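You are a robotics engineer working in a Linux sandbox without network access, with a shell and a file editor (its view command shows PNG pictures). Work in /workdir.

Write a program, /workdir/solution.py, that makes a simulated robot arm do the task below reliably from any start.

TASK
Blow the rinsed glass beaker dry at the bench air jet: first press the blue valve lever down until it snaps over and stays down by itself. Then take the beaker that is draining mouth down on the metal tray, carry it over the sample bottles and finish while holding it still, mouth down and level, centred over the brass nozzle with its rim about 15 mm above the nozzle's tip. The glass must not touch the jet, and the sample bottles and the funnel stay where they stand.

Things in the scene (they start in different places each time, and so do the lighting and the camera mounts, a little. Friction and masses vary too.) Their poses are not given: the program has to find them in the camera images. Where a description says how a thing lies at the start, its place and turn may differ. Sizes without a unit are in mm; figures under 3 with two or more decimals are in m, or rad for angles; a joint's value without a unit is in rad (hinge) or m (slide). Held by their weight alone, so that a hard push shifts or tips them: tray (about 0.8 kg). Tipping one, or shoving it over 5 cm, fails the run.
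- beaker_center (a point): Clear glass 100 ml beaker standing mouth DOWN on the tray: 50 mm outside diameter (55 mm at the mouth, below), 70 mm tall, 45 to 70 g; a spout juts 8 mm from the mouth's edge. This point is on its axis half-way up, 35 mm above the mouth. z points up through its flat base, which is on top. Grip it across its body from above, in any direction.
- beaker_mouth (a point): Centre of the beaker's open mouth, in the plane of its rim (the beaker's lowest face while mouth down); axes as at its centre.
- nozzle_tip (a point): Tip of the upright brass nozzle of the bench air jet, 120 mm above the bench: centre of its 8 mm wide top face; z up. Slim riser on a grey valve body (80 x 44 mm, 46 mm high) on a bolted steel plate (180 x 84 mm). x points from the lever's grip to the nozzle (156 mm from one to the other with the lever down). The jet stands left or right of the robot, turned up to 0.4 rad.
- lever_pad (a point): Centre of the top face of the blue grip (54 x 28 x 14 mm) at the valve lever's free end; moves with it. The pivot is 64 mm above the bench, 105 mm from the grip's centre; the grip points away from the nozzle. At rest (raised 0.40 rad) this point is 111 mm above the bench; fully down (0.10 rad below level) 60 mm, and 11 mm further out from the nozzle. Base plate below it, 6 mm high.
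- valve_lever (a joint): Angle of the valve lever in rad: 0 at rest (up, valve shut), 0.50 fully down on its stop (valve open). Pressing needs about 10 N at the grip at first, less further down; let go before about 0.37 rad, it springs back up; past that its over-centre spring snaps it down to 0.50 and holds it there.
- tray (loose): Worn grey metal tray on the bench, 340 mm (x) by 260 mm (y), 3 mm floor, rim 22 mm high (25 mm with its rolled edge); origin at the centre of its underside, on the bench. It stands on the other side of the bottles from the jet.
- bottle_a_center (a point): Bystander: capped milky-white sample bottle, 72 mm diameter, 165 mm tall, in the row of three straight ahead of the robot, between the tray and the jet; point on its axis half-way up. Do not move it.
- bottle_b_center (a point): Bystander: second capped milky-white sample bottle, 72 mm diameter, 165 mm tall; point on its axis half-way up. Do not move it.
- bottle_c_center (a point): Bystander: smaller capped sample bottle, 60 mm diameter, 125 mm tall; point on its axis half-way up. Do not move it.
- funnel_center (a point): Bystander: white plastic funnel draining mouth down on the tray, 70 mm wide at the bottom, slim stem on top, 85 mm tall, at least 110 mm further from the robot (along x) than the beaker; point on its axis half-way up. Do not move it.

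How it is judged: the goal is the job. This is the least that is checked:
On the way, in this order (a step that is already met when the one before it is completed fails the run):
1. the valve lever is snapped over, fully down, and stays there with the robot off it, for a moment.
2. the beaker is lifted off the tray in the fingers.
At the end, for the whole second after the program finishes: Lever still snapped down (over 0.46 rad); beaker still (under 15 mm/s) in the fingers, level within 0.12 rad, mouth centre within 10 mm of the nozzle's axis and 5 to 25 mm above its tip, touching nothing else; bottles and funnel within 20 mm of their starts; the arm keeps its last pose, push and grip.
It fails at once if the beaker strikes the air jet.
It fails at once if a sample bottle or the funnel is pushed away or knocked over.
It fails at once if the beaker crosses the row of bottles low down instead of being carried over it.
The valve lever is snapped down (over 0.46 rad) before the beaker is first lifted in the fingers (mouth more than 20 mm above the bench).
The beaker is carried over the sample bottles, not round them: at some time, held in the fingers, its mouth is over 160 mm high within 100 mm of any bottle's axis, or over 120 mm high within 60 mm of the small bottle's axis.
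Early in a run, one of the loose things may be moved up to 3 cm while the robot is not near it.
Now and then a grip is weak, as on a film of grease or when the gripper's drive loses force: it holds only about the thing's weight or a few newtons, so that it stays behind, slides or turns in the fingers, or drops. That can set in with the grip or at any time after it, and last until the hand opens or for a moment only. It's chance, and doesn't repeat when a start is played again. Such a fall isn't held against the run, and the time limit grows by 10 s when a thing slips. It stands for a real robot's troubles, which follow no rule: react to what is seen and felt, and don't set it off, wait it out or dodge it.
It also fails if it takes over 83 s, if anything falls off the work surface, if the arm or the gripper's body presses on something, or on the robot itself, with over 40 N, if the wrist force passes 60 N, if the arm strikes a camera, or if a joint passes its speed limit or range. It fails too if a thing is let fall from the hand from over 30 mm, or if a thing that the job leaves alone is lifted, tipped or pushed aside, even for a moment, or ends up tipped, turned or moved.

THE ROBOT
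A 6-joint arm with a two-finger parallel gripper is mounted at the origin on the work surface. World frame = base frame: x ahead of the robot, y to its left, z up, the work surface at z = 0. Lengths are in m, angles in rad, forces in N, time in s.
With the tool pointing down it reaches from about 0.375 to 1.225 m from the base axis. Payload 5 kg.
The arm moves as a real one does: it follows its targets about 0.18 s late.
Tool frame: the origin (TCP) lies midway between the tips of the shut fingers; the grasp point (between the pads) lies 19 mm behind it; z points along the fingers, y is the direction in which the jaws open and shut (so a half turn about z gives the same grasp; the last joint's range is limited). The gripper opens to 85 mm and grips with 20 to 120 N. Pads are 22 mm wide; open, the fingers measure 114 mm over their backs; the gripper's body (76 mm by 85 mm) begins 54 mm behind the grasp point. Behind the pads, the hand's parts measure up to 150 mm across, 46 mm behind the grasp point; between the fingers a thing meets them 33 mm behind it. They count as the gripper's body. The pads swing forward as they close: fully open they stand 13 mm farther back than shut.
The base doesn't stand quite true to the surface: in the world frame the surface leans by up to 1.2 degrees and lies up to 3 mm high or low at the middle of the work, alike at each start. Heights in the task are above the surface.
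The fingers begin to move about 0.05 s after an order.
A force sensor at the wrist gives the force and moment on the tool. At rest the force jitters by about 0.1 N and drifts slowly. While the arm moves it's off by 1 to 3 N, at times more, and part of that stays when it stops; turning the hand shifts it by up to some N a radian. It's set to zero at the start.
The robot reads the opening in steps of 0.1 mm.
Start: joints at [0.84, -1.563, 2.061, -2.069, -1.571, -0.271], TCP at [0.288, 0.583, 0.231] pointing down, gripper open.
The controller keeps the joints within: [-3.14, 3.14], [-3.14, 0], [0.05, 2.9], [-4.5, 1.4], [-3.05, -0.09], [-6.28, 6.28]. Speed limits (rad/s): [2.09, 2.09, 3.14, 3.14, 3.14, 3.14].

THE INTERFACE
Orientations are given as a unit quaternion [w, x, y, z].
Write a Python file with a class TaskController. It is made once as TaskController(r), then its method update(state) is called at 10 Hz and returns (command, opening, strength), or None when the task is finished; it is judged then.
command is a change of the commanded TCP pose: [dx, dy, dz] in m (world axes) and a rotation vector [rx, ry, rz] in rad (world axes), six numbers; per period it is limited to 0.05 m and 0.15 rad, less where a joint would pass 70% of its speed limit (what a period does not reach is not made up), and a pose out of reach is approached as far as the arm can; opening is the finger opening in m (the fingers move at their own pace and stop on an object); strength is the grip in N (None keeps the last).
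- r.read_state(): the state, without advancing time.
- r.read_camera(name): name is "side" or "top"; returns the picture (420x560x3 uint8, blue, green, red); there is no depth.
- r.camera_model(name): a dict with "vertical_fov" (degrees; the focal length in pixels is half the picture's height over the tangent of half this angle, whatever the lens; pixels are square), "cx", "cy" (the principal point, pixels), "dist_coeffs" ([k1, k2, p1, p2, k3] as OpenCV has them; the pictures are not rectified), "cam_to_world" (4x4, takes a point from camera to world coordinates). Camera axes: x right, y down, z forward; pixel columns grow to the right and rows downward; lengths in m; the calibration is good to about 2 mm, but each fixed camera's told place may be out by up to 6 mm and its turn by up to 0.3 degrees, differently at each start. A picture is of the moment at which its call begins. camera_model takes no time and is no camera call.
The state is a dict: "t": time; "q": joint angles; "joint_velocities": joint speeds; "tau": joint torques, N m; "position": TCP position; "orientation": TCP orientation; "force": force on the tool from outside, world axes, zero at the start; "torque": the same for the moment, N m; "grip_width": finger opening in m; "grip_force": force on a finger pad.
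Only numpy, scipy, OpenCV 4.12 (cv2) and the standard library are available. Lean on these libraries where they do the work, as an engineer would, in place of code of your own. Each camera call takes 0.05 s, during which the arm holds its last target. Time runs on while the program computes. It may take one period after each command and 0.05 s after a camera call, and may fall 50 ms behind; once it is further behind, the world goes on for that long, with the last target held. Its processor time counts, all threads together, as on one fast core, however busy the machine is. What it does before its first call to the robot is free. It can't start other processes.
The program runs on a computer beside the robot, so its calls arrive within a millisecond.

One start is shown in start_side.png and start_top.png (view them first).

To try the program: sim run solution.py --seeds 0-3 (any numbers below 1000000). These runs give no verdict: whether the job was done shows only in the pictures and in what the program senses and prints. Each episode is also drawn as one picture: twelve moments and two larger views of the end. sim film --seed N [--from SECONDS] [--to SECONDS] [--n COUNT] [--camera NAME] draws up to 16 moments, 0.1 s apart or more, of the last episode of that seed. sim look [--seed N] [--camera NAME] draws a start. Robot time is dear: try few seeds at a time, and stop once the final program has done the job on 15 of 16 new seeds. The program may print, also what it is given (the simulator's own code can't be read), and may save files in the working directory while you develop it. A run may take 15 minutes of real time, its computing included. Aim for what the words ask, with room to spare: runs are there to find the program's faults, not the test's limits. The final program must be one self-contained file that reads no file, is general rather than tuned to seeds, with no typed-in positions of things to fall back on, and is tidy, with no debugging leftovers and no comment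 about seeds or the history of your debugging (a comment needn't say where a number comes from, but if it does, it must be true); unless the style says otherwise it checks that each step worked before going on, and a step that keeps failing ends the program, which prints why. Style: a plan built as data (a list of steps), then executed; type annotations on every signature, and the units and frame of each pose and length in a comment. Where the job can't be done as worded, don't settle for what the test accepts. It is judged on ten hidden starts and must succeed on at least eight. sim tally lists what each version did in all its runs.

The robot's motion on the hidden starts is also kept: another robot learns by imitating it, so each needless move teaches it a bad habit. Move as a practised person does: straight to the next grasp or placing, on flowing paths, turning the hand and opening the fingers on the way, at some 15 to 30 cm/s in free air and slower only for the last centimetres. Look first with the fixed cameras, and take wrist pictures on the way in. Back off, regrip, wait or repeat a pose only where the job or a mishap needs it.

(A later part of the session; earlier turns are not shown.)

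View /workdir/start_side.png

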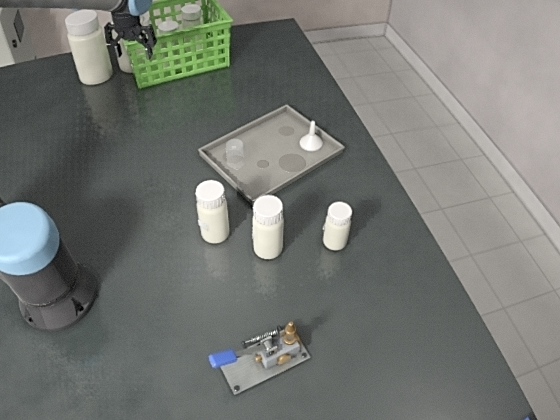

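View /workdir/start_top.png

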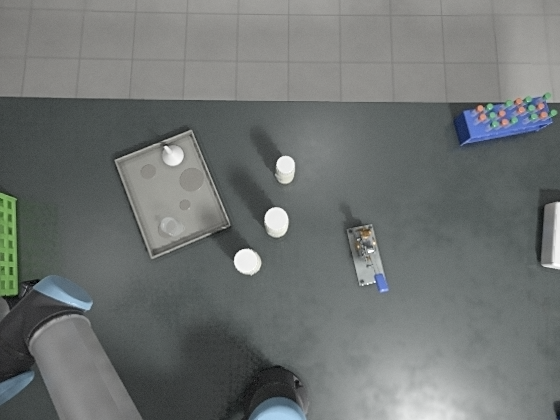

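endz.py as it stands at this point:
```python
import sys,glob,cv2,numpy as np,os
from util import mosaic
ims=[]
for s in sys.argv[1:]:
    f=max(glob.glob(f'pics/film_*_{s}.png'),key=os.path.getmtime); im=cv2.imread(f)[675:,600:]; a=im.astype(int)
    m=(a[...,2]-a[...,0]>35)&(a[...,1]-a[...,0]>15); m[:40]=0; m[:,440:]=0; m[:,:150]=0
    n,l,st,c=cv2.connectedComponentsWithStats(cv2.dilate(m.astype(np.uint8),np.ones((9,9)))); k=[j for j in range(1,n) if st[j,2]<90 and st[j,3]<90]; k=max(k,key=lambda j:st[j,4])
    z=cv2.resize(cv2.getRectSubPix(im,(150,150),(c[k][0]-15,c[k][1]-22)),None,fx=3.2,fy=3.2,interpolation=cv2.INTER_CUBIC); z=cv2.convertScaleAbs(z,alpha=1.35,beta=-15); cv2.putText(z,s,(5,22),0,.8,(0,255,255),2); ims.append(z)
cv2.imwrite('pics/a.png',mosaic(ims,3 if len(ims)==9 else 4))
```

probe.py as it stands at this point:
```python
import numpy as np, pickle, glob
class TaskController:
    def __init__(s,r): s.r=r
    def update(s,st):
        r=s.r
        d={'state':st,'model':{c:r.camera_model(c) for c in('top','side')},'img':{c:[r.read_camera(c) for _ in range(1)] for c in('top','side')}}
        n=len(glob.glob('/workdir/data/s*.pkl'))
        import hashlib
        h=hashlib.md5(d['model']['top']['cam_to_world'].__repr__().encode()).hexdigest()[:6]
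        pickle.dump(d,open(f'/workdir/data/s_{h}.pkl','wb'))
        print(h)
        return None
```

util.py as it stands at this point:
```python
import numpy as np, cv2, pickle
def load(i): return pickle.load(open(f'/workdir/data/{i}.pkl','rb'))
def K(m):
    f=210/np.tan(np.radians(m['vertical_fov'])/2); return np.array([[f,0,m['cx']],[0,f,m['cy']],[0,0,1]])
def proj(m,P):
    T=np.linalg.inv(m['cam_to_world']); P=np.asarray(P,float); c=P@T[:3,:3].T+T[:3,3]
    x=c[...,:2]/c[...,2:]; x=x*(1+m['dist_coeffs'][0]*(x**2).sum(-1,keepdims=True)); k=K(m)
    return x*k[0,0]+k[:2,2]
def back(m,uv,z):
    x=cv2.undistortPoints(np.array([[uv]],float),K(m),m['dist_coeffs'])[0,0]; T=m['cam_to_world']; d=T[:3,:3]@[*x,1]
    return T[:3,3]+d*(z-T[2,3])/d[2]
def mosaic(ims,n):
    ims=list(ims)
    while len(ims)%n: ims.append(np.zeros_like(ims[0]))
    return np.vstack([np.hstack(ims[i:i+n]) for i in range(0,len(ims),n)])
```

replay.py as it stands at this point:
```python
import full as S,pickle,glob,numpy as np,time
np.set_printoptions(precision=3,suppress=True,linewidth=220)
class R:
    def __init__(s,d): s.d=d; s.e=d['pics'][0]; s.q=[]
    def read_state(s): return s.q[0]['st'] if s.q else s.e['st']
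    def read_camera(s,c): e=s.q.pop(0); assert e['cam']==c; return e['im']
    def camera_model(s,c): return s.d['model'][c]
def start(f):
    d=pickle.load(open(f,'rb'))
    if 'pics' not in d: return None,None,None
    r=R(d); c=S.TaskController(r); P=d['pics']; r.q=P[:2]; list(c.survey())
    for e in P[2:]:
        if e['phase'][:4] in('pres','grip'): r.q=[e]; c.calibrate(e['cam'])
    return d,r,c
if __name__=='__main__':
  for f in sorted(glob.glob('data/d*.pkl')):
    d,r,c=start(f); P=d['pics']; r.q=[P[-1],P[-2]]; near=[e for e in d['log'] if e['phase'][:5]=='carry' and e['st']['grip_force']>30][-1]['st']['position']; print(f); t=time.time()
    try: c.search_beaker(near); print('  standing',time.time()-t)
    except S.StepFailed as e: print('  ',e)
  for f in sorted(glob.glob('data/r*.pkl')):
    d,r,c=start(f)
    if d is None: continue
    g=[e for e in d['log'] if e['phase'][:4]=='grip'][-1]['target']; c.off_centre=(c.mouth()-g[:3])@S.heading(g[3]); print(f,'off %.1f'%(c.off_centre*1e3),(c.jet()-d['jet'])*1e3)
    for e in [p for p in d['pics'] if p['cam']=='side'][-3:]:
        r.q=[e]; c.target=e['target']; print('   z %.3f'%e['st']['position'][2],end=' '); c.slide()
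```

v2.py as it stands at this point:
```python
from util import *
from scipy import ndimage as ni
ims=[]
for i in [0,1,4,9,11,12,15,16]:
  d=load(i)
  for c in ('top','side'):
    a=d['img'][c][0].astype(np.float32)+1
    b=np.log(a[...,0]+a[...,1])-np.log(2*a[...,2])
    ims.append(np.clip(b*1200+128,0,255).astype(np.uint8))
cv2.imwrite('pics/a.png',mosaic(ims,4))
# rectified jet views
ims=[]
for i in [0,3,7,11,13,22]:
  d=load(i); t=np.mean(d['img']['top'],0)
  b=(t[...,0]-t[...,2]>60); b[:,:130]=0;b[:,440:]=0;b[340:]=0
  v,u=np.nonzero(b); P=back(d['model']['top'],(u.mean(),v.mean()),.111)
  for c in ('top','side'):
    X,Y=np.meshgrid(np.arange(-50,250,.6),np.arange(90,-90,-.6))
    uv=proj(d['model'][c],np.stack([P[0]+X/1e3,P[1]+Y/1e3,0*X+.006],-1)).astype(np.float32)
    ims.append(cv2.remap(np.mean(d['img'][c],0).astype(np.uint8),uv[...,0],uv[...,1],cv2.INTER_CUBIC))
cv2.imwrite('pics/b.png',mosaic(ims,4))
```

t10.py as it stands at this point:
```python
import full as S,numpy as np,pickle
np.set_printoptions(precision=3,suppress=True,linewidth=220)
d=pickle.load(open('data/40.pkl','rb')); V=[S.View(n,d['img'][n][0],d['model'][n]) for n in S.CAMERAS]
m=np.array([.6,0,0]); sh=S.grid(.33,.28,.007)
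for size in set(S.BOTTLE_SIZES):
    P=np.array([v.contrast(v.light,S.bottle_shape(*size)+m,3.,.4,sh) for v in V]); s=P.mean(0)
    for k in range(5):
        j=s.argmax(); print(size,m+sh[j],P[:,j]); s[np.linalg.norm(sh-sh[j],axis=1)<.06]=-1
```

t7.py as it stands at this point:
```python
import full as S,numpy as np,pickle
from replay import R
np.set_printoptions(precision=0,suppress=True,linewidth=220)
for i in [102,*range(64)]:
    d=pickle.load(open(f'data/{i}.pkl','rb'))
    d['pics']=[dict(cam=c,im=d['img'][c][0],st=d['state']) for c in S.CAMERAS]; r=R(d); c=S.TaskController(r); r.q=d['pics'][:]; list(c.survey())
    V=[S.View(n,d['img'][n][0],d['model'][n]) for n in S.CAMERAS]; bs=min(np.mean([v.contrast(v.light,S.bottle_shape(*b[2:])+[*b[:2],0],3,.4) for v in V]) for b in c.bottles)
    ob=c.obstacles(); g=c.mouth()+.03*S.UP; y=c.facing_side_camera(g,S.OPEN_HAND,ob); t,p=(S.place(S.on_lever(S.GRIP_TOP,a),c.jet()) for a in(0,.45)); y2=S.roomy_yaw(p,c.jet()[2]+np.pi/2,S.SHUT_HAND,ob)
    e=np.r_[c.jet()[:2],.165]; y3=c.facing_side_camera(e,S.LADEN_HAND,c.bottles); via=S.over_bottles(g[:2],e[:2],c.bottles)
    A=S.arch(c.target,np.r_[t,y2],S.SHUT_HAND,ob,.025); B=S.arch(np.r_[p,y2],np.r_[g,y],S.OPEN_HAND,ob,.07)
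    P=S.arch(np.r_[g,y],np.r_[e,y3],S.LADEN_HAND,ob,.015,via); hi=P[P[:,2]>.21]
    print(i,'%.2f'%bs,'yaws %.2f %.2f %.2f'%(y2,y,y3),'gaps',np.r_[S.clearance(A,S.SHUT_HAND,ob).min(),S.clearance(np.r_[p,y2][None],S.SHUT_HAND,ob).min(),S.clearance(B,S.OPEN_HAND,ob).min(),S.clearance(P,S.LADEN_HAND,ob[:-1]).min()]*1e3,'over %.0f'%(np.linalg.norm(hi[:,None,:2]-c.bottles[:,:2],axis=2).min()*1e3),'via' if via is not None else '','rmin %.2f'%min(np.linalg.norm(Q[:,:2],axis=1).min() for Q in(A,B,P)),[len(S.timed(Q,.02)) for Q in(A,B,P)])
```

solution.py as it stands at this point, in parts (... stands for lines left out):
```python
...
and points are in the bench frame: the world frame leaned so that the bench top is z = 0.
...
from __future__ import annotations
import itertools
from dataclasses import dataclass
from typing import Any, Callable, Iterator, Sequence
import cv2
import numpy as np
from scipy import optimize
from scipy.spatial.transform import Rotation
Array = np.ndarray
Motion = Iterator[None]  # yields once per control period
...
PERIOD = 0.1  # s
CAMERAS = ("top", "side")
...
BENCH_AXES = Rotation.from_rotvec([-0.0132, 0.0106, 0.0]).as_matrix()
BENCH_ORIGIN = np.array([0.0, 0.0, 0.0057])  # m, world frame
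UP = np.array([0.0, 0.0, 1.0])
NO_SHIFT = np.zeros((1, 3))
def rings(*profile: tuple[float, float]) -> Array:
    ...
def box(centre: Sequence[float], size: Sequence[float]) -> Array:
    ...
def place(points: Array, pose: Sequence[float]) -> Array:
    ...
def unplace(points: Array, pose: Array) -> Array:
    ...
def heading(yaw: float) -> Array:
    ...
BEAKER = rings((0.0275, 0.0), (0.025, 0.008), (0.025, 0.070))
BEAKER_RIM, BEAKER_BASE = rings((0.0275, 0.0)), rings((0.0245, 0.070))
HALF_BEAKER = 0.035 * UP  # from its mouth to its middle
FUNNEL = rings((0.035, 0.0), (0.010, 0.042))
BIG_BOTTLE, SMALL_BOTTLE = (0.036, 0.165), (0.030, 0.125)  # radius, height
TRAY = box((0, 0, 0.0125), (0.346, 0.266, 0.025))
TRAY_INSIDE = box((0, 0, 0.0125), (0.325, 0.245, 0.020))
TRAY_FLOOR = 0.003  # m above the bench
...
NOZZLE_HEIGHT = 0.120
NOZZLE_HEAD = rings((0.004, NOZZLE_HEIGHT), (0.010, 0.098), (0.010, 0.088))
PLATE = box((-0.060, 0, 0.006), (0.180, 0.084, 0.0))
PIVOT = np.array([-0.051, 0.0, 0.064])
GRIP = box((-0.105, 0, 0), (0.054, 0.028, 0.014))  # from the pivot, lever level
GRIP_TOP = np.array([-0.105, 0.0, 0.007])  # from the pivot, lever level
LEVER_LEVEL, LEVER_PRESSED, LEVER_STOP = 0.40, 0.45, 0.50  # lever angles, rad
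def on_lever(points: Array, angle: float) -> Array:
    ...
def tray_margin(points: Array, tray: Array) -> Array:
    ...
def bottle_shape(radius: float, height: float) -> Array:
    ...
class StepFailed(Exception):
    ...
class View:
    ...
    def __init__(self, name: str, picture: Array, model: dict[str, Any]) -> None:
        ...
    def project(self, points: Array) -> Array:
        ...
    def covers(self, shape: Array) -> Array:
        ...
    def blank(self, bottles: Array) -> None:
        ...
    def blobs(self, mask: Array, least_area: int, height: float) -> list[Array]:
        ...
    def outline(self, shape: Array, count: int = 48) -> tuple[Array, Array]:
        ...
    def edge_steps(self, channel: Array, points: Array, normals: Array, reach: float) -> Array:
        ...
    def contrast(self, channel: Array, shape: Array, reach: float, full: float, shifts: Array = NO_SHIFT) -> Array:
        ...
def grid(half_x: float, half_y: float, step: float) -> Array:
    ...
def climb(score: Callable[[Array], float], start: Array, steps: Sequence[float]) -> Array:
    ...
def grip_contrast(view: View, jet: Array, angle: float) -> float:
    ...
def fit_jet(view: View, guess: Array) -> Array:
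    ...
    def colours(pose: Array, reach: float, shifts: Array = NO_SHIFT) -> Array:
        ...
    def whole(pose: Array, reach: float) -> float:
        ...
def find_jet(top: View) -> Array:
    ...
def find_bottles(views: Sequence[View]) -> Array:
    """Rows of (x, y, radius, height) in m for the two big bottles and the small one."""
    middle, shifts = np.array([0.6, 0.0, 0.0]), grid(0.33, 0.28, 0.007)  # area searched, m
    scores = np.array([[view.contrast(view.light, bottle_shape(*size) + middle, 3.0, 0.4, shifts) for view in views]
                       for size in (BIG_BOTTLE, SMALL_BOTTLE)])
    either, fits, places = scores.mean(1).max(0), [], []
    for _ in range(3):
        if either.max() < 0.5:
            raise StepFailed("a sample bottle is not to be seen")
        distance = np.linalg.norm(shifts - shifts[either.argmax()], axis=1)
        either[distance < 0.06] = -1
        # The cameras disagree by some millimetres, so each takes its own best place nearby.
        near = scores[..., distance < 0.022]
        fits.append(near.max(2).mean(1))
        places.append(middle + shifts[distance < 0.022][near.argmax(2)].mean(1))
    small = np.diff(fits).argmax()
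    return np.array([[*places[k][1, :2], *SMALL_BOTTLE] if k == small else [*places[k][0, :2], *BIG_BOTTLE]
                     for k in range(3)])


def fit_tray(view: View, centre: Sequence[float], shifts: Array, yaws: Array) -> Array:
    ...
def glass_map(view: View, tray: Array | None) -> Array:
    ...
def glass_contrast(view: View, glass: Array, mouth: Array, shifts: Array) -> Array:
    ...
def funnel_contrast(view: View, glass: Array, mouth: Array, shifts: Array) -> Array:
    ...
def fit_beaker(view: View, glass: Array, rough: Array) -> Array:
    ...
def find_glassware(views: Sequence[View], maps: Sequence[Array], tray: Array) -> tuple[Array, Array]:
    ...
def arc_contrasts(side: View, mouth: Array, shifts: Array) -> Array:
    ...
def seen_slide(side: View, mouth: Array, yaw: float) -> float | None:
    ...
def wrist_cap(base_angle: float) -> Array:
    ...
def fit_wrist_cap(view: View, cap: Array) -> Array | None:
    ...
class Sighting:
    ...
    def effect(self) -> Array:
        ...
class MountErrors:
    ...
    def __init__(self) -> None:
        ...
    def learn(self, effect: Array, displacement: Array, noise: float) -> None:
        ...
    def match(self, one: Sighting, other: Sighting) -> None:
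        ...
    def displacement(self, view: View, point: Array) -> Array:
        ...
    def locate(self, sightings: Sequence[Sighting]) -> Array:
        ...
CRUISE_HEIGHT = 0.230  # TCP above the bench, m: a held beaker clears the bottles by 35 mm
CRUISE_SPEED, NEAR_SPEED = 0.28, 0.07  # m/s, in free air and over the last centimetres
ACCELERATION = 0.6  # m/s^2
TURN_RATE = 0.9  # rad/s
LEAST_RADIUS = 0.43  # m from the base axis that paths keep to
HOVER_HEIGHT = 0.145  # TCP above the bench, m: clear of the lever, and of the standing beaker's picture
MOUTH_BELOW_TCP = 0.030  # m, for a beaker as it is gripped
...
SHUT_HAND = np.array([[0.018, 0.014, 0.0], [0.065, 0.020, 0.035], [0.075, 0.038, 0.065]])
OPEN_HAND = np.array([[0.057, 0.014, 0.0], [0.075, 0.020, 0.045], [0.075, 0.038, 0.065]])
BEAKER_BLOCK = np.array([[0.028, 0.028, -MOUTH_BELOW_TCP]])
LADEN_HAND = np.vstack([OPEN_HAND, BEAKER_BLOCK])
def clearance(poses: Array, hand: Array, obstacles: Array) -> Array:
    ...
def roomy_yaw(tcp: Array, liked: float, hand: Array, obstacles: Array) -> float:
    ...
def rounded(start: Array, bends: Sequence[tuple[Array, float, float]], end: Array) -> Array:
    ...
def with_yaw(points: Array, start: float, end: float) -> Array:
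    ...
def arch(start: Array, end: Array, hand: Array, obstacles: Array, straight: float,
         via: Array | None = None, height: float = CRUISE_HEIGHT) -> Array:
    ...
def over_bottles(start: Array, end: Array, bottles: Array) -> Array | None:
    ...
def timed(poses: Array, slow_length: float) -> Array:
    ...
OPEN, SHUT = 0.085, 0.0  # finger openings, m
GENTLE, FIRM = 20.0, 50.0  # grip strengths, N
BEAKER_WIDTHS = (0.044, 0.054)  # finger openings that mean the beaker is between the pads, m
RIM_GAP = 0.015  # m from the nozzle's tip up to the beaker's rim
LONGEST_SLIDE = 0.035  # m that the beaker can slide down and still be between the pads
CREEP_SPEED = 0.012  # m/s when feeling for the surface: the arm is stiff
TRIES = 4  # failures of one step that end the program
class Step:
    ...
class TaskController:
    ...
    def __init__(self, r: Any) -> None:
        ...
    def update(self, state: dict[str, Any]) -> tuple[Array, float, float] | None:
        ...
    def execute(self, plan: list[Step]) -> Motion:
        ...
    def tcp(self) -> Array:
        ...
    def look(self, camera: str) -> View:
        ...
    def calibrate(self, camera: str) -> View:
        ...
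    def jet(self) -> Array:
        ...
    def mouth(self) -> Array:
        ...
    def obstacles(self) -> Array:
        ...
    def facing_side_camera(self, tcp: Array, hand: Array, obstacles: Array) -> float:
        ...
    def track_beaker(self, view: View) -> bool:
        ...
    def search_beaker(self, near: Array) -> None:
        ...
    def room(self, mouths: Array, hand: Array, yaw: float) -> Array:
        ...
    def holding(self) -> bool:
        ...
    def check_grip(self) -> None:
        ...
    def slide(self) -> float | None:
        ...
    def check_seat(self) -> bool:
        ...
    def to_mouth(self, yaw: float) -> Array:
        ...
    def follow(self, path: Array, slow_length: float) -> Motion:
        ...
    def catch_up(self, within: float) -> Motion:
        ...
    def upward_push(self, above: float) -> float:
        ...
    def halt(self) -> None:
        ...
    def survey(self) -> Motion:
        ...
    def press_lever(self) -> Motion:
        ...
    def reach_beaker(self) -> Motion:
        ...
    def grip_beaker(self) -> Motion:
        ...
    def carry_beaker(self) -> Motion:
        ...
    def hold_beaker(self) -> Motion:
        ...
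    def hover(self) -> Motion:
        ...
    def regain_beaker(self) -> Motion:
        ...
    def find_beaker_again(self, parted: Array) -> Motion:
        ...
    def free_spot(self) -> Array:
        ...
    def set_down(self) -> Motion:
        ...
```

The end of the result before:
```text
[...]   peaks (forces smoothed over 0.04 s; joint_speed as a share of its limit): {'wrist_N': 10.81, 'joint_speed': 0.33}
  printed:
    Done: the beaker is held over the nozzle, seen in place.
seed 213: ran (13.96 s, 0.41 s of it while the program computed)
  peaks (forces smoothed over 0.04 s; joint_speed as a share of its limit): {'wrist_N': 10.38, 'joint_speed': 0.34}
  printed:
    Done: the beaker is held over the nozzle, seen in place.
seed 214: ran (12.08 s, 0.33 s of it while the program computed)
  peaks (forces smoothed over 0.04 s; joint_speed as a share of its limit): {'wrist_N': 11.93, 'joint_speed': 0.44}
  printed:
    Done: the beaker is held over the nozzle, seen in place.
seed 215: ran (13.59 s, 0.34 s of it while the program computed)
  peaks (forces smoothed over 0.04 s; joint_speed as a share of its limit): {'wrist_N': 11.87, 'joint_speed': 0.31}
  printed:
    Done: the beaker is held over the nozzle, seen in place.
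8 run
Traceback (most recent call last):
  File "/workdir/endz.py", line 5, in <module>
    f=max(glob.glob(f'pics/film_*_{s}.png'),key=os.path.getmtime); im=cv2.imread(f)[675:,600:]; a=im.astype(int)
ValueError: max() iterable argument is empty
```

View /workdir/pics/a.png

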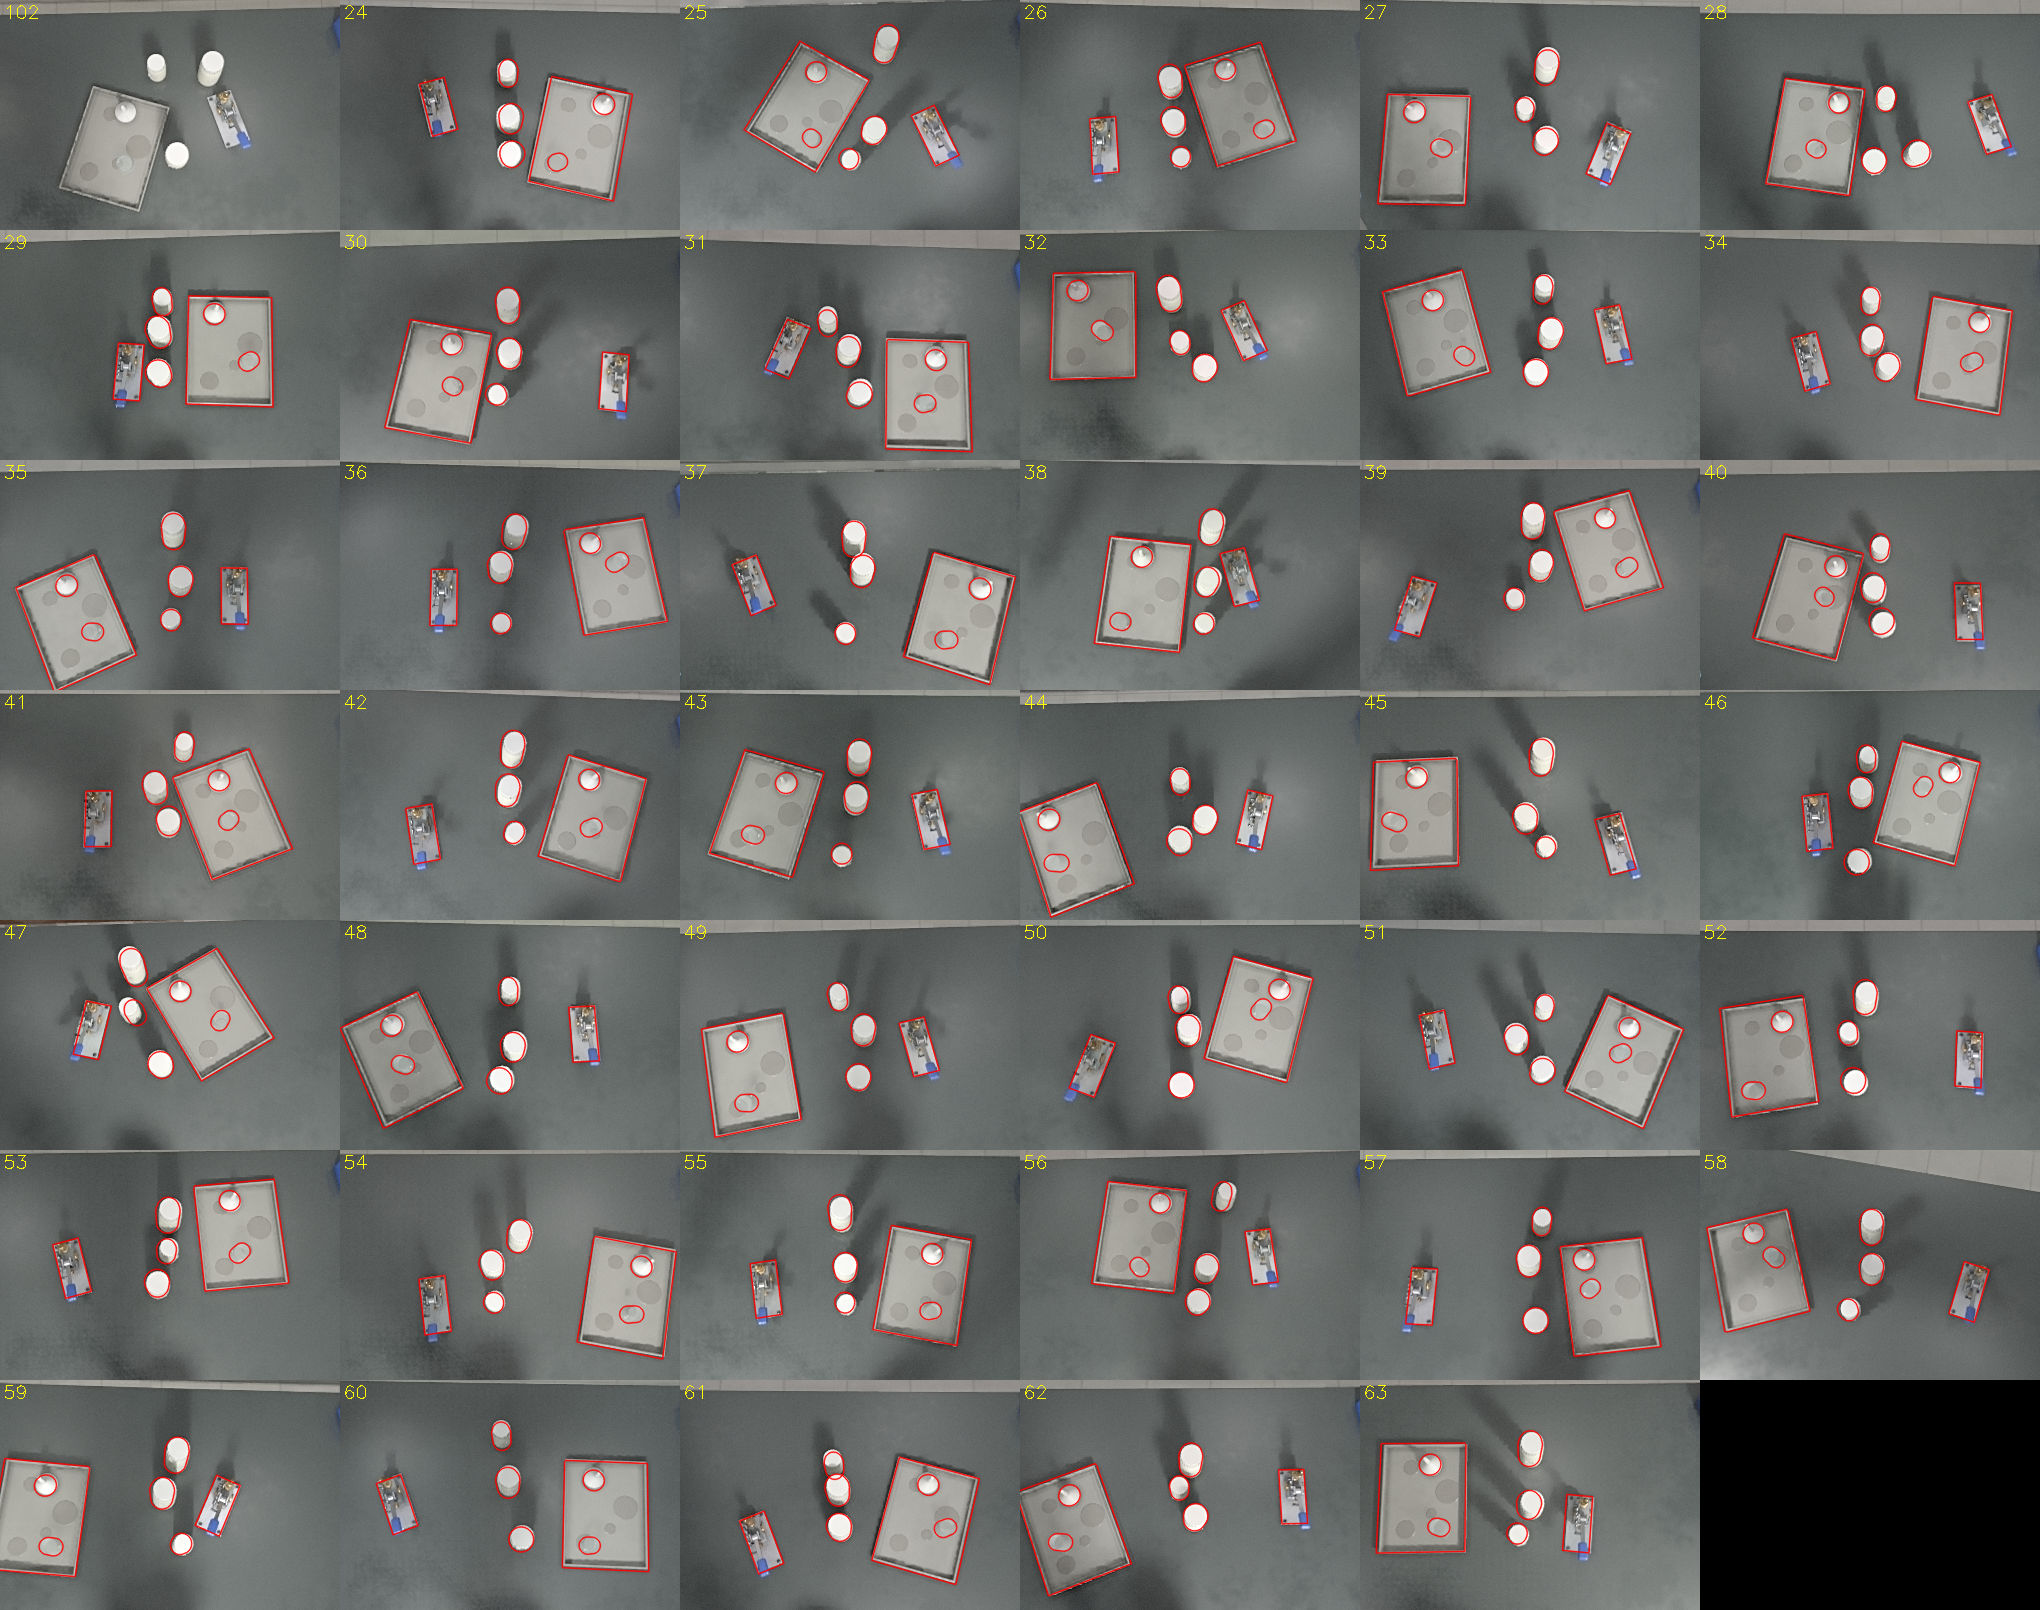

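```bash
cd /workdir; python3 endz.py {200..208} {210..215} && mv pics/a.png pics/ends.png; h=$(sim run probe.py --seeds 209 | grep -A1 printed | tail -1 | tr -d ' '); mv data/s_$h.pkl data/209.pkl; sed -i 's/40.pkl/209.pkl/' t10.py; sed -i 's/set(S.BOTTLE_SIZES)/(S.BIG_BOTTLE,S.SMALL_BOTTLE)/' t10.py; python3 t10.py; python3 -c "
from util import *
d=load(209); cv2.imwrite('pics/b.png',cv2.resize(np.hstack([d['img'][c][0] for c in('top','side')]),None,fx=1.6,fy=1.6))"
```

View /workdir/pics/ends.png

View /workdir/pics/b.png

```text
(0.036, 0.165) [ 0.544 -0.014  0.   ] [0.925 0.105]
(0.036, 0.165) [ 0.425 -0.007  0.   ] [ 0.948 -0.147]
(0.036, 0.165) [0.67  0.035 0.   ] [0.502 0.175]
(0.036, 0.165) [0.663 0.112 0.   ] [0.435 0.132]
(0.036, 0.165) [0.439 0.14  0.   ] [0.15  0.401]
(0.03, 0.125) [0.67  0.028 0.   ] [0.922 0.458]
(0.03, 0.125) [ 0.551 -0.014  0.   ] [ 0.848 -0.001]
(0.03, 0.125) [0.677 0.203 0.   ] [0.448 0.256]
(0.03, 0.125) [ 0.439 -0.007  0.   ] [ 0.73  -0.033]
(0.03, 0.125) [0.684 0.119 0.   ] [0.384 0.211]
```

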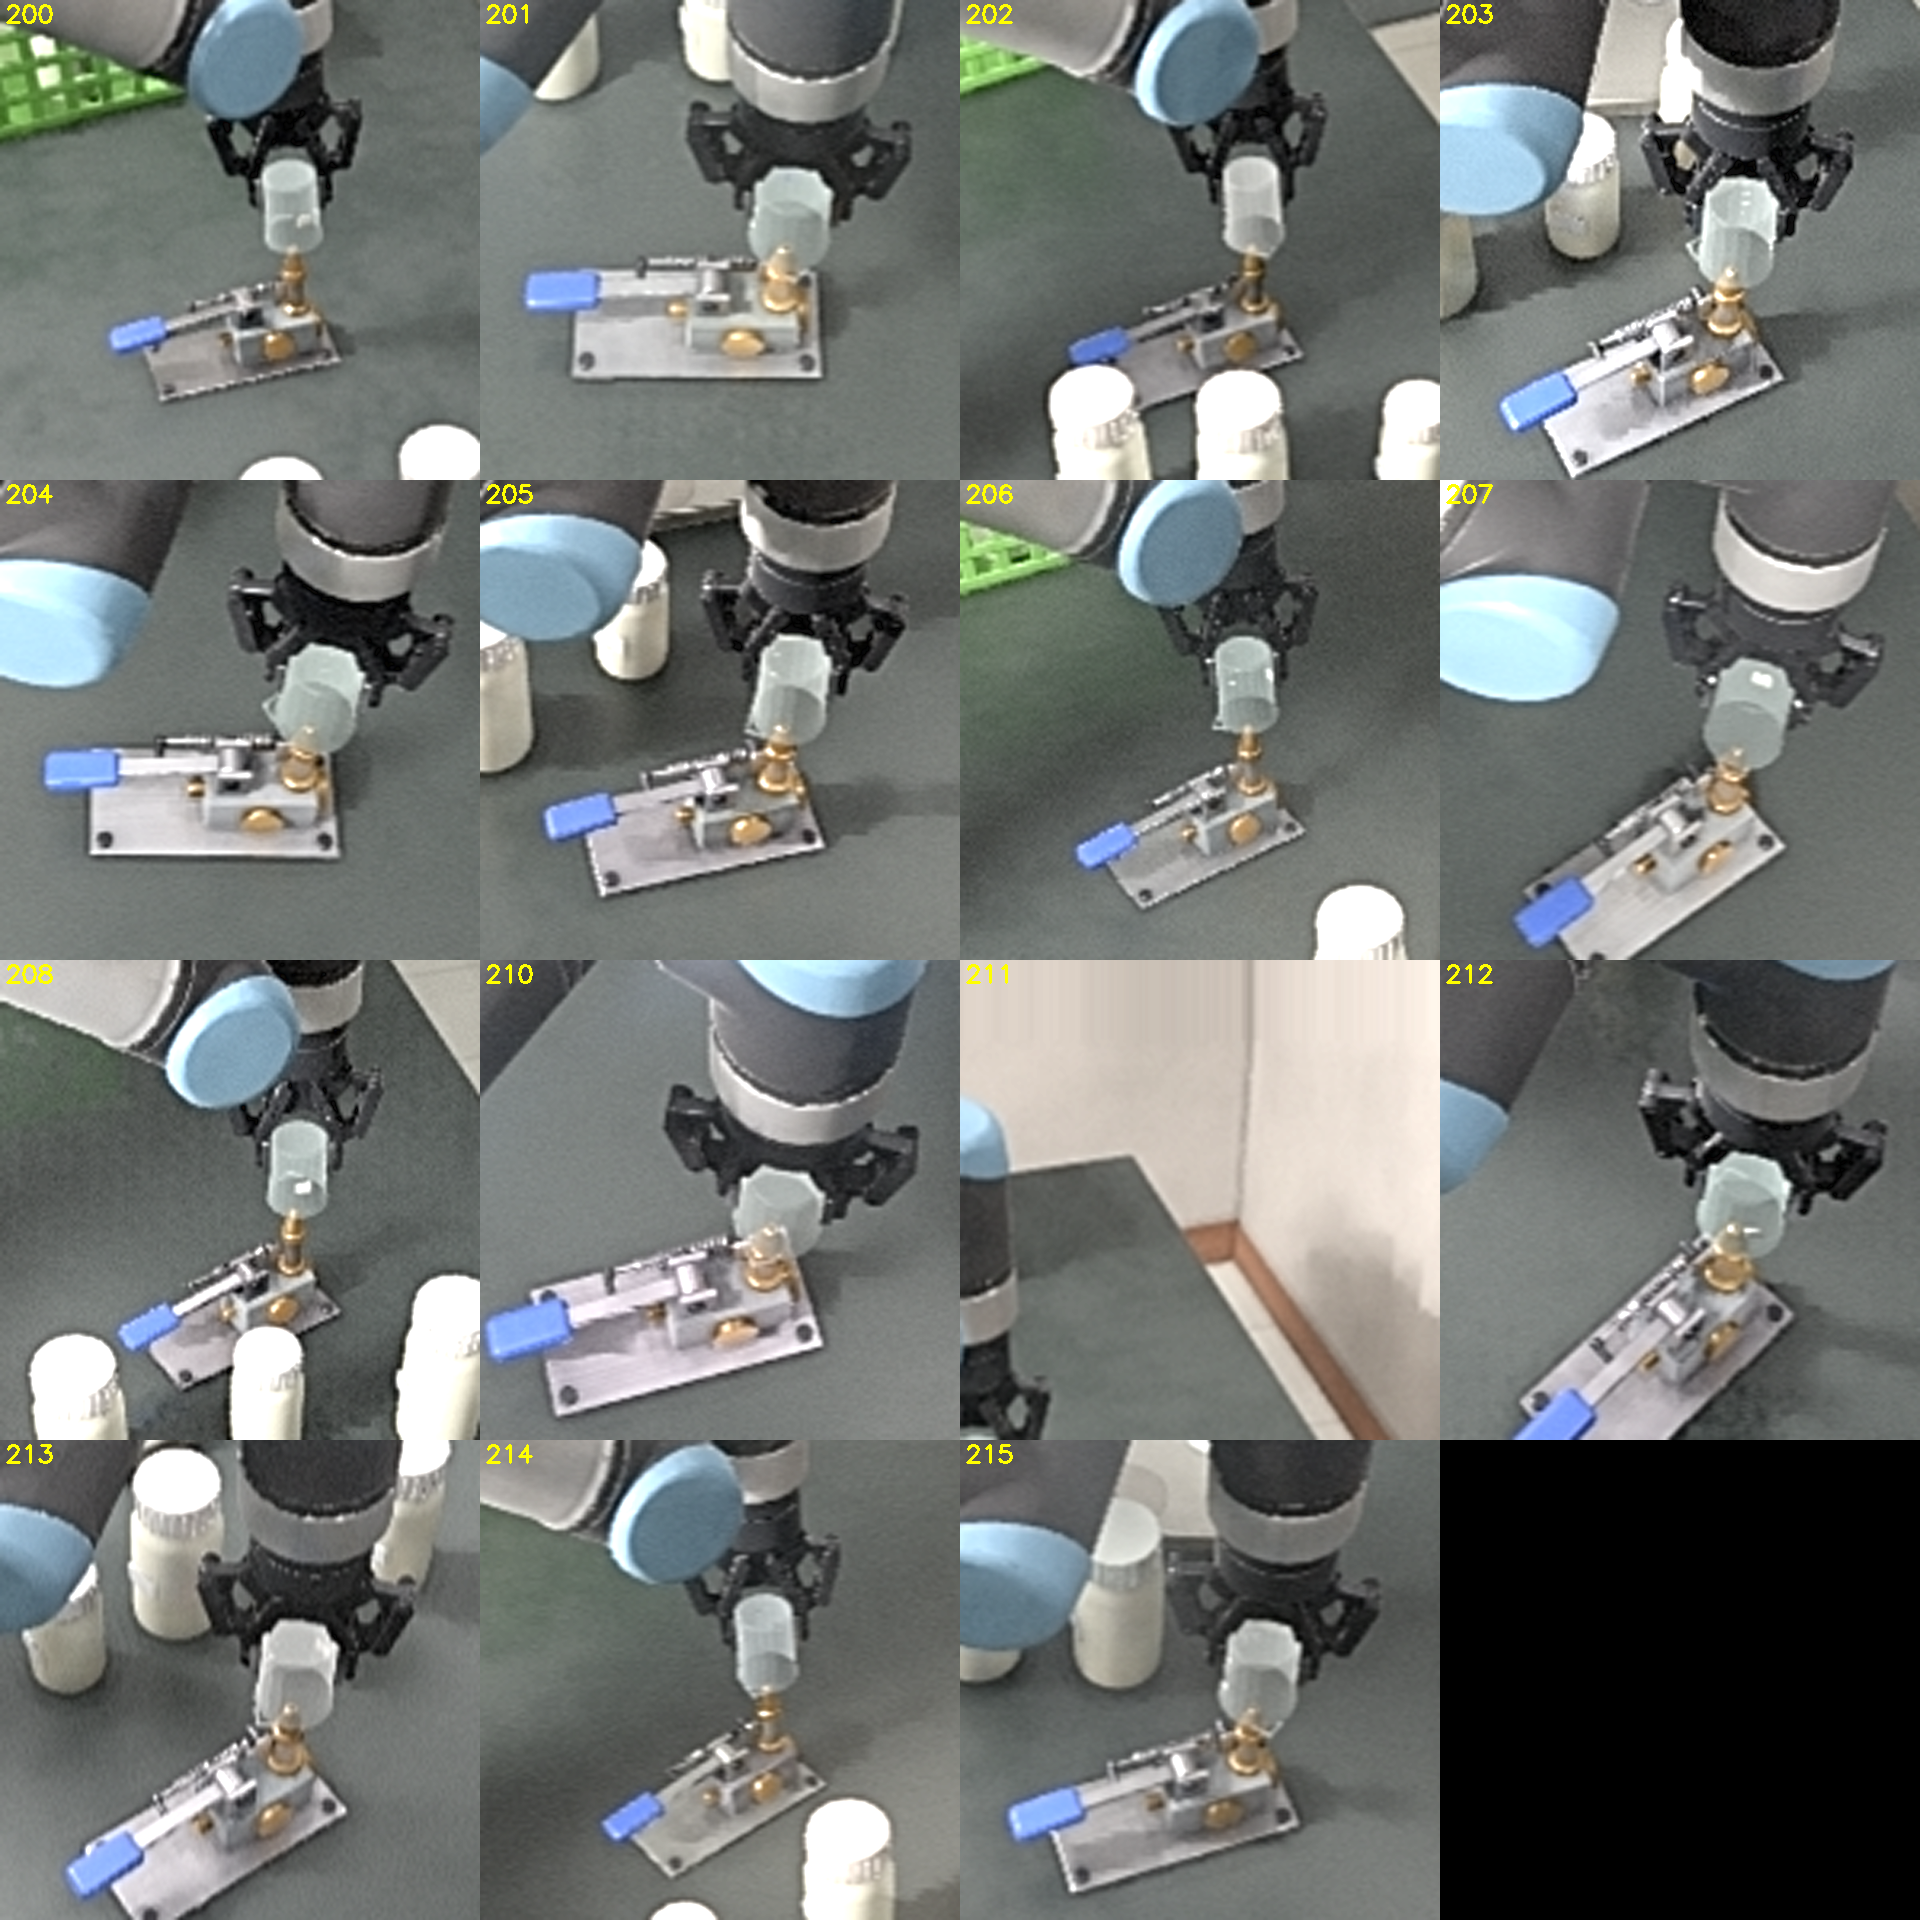

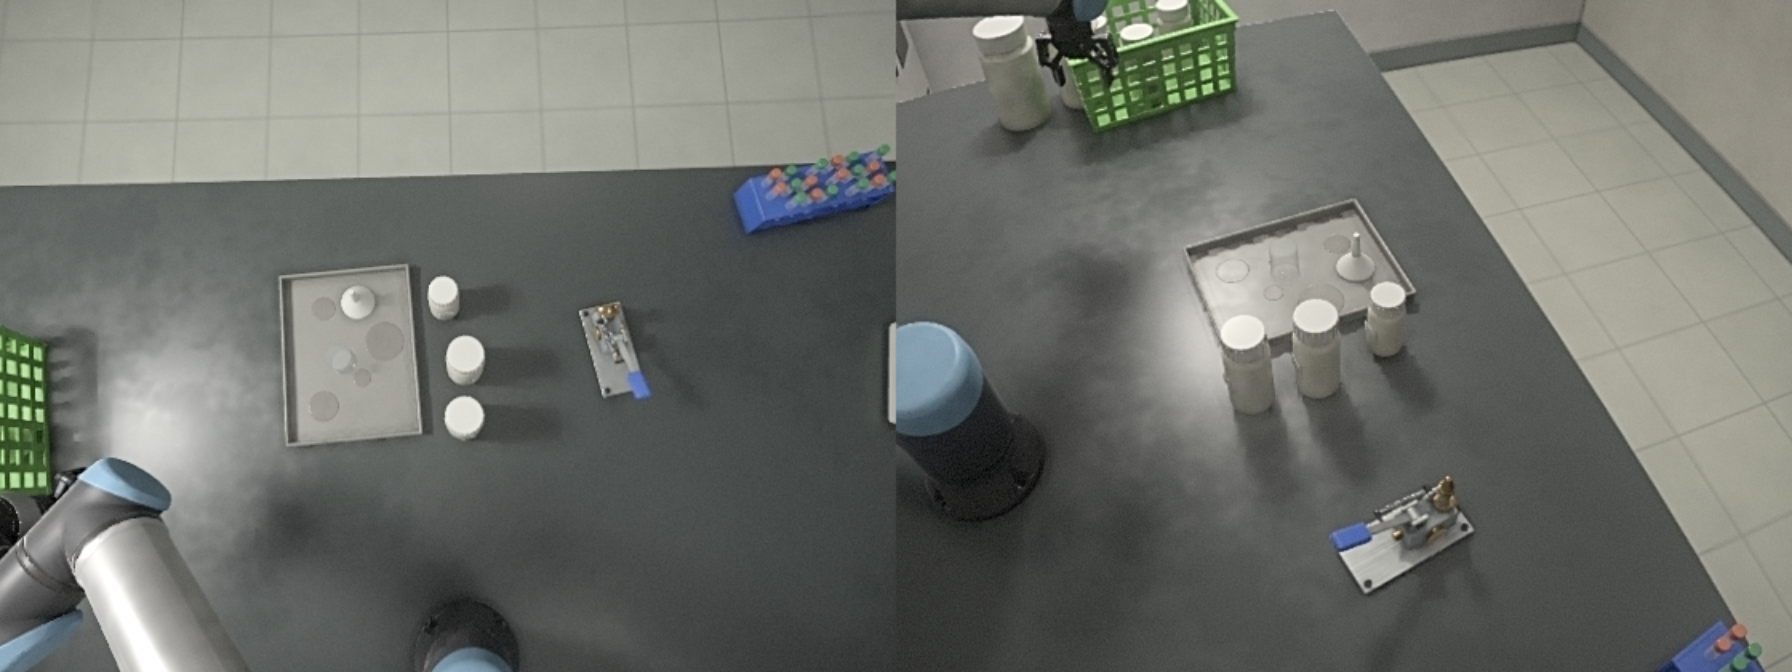

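```bash
cd /workdir; sim run probe.py --seeds 300-359 | grep -A3 ^seed | grep -v -e peaks -e printed -e '^--'| paste - - > seedmap.txt; while read a n b c d h; do mv data/s_$h.pkl data/${n%:}.pkl; done < seedmap.txt
python3 - <<'E'
def rep(a,b):
    global s
    assert s.count(a)==1,a
    s=s.replace(a,b)
s=open('solution.py').read()
rep('''    scores = np.array([[view.contrast(view.light, bottle_shape(*size) + middle, 3.0, 0.4, shifts) for view in views]
                       for size in (BIG_BOTTLE, SMALL_BOTTLE)])
''','''    scores = np.array([[view.contrast(view.light, bottle_shape(*size) + middle, 3.0, 0.4, shifts) for view in views]
                       for size in (BIG_BOTTLE, SMALL_BOTTLE)])
    # Glare on the bench can outshine the bottles' shaded sides, so the side view counts for less.
    weights = np.array([0.8, 0.2])
''')
rep("either, fits, places = scores.mean(1).max(0), [], []","either, fits, places = (weights @ scores).max(0), [], []")
rep("fits.append(near.max(2).mean(1))","fits.append(near.max(2) @ weights)")
rep("places.append(middle + shifts[distance < 0.022][near.argmax(2)].mean(1))","places.append(middle + weights @ shifts[distance < 0.022][near.argmax(2)])")
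open('solution.py','w').write(s)
open('full.py','w').write(s.replace("        either[distance","        global LOG; LOG.append(either.max())\n        either[distance").replace("    small = np.diff","    LOG.append(either.max()); LOG.extend(np.sort(np.diff(fits).ravel())[1:])\n    small = np.diff")+"\nLOG=[]\n")
E
cat > t11.py <<'E'
import full as S,numpy as np,pickle
from replay import R
np.set_printoptions(precision=2,suppress=True,linewidth=220); A=[];I=[]
for i in [102,209,*range(64),*range(300,360)]:
    d=pickle.load(open(f'data/{i}.pkl','rb')); S.LOG.clear()
    d['pics']=[dict(cam=c,im=d['img'][c][0],st=d['state']) for c in S.CAMERAS]; r=R(d); c=S.TaskController(r); r.q=d['pics'][:]
    try: list(c.survey())
    except S.StepFailed as e: print(i,e,S.LOG); continue
    gs=[S.glass_contrast(b.view,S.glass_map(b.view,c.tray),b.point-S.HALF_BEAKER,S.NO_SHIFT)[0] for b in c.beaker]
    v=c.beaker[0].view; fs=S.funnel_contrast(v,S.glass_map(v,c.tray),c.funnel,S.grid(.008,.008,.002)).max()
    js=[n.view.contrast(n.view.light,S.place(S.PLATE,[*n.point[:2],c.jet_yaw]),1,.5)[0] for n in c.nozzle]
    res=[np.linalg.norm(np.diff([c.errors.locate([s]) for s in x],axis=0))*1e3 for x in(c.beaker,c.nozzle)]
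    A.append([*S.LOG[2:],*gs,fs,*js,*res]); I.append(i)
A=np.array(A); I=np.array(I)
for k,(n,sg) in enumerate([('3rd',1),('4th',-1),('big adv',-1),('small adv',1),('glass top',1),('glass side',1),('funnel',1),('plate top',1),('plate side',1),('res beaker',-1),('res jet',-1)]):
    o=np.argsort(sg*A[:,k])[:6]; print(n,'median %.2f'%np.median(A[:,k]),A[o,k],I[o])
print(A[1])
E
python3 t11.py
```

```text
3rd median 0.92 [0.7  0.74 0.75 0.8  0.81 0.81] [ 61 209  37 329 303  40]
4th median 0.44 [0.58 0.56 0.56 0.56 0.55 0.55] [353  56  18 332 336 308]
big adv median -0.16 [-0.04 -0.06 -0.06 -0.06 -0.06 -0.06] [  8 324  34 209  40 302]
small adv median 0.36 [0.11 0.12 0.12 0.12 0.13 0.13] [ 37  38 320 310  55 330]
glass top median 0.80 [0.45 0.49 0.52 0.52 0.53 0.55] [341  24 300  28 304  30]
glass side median 0.83 [0.42 0.43 0.48 0.55 0.57 0.57] [209 300 304  30   5  45]
funnel median 0.73 [0.34 0.39 0.48 0.5  0.52 0.55] [347 209 312 307 345  62]
plate top median 0.67 [0.38 0.48 0.5  0.51 0.52 0.53] [333 341  60 322  57   5]
plate side median 0.57 [0.22 0.26 0.3  0.3  0.31 0.37] [ 16   4 307  46  29  47]
res beaker median 1.27 [3.45 2.92 2.9  2.8  2.8  2.75] [209   9  26  54  12  55]
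res jet median 1.20 [2.98 2.97 2.46 2.45 2.42 2.38] [ 45 306 209 341  20 356]
[ 0.74  0.41 -0.06  0.36  0.61  0.42  0.39  0.75  0.69  3.45  2.46]
```

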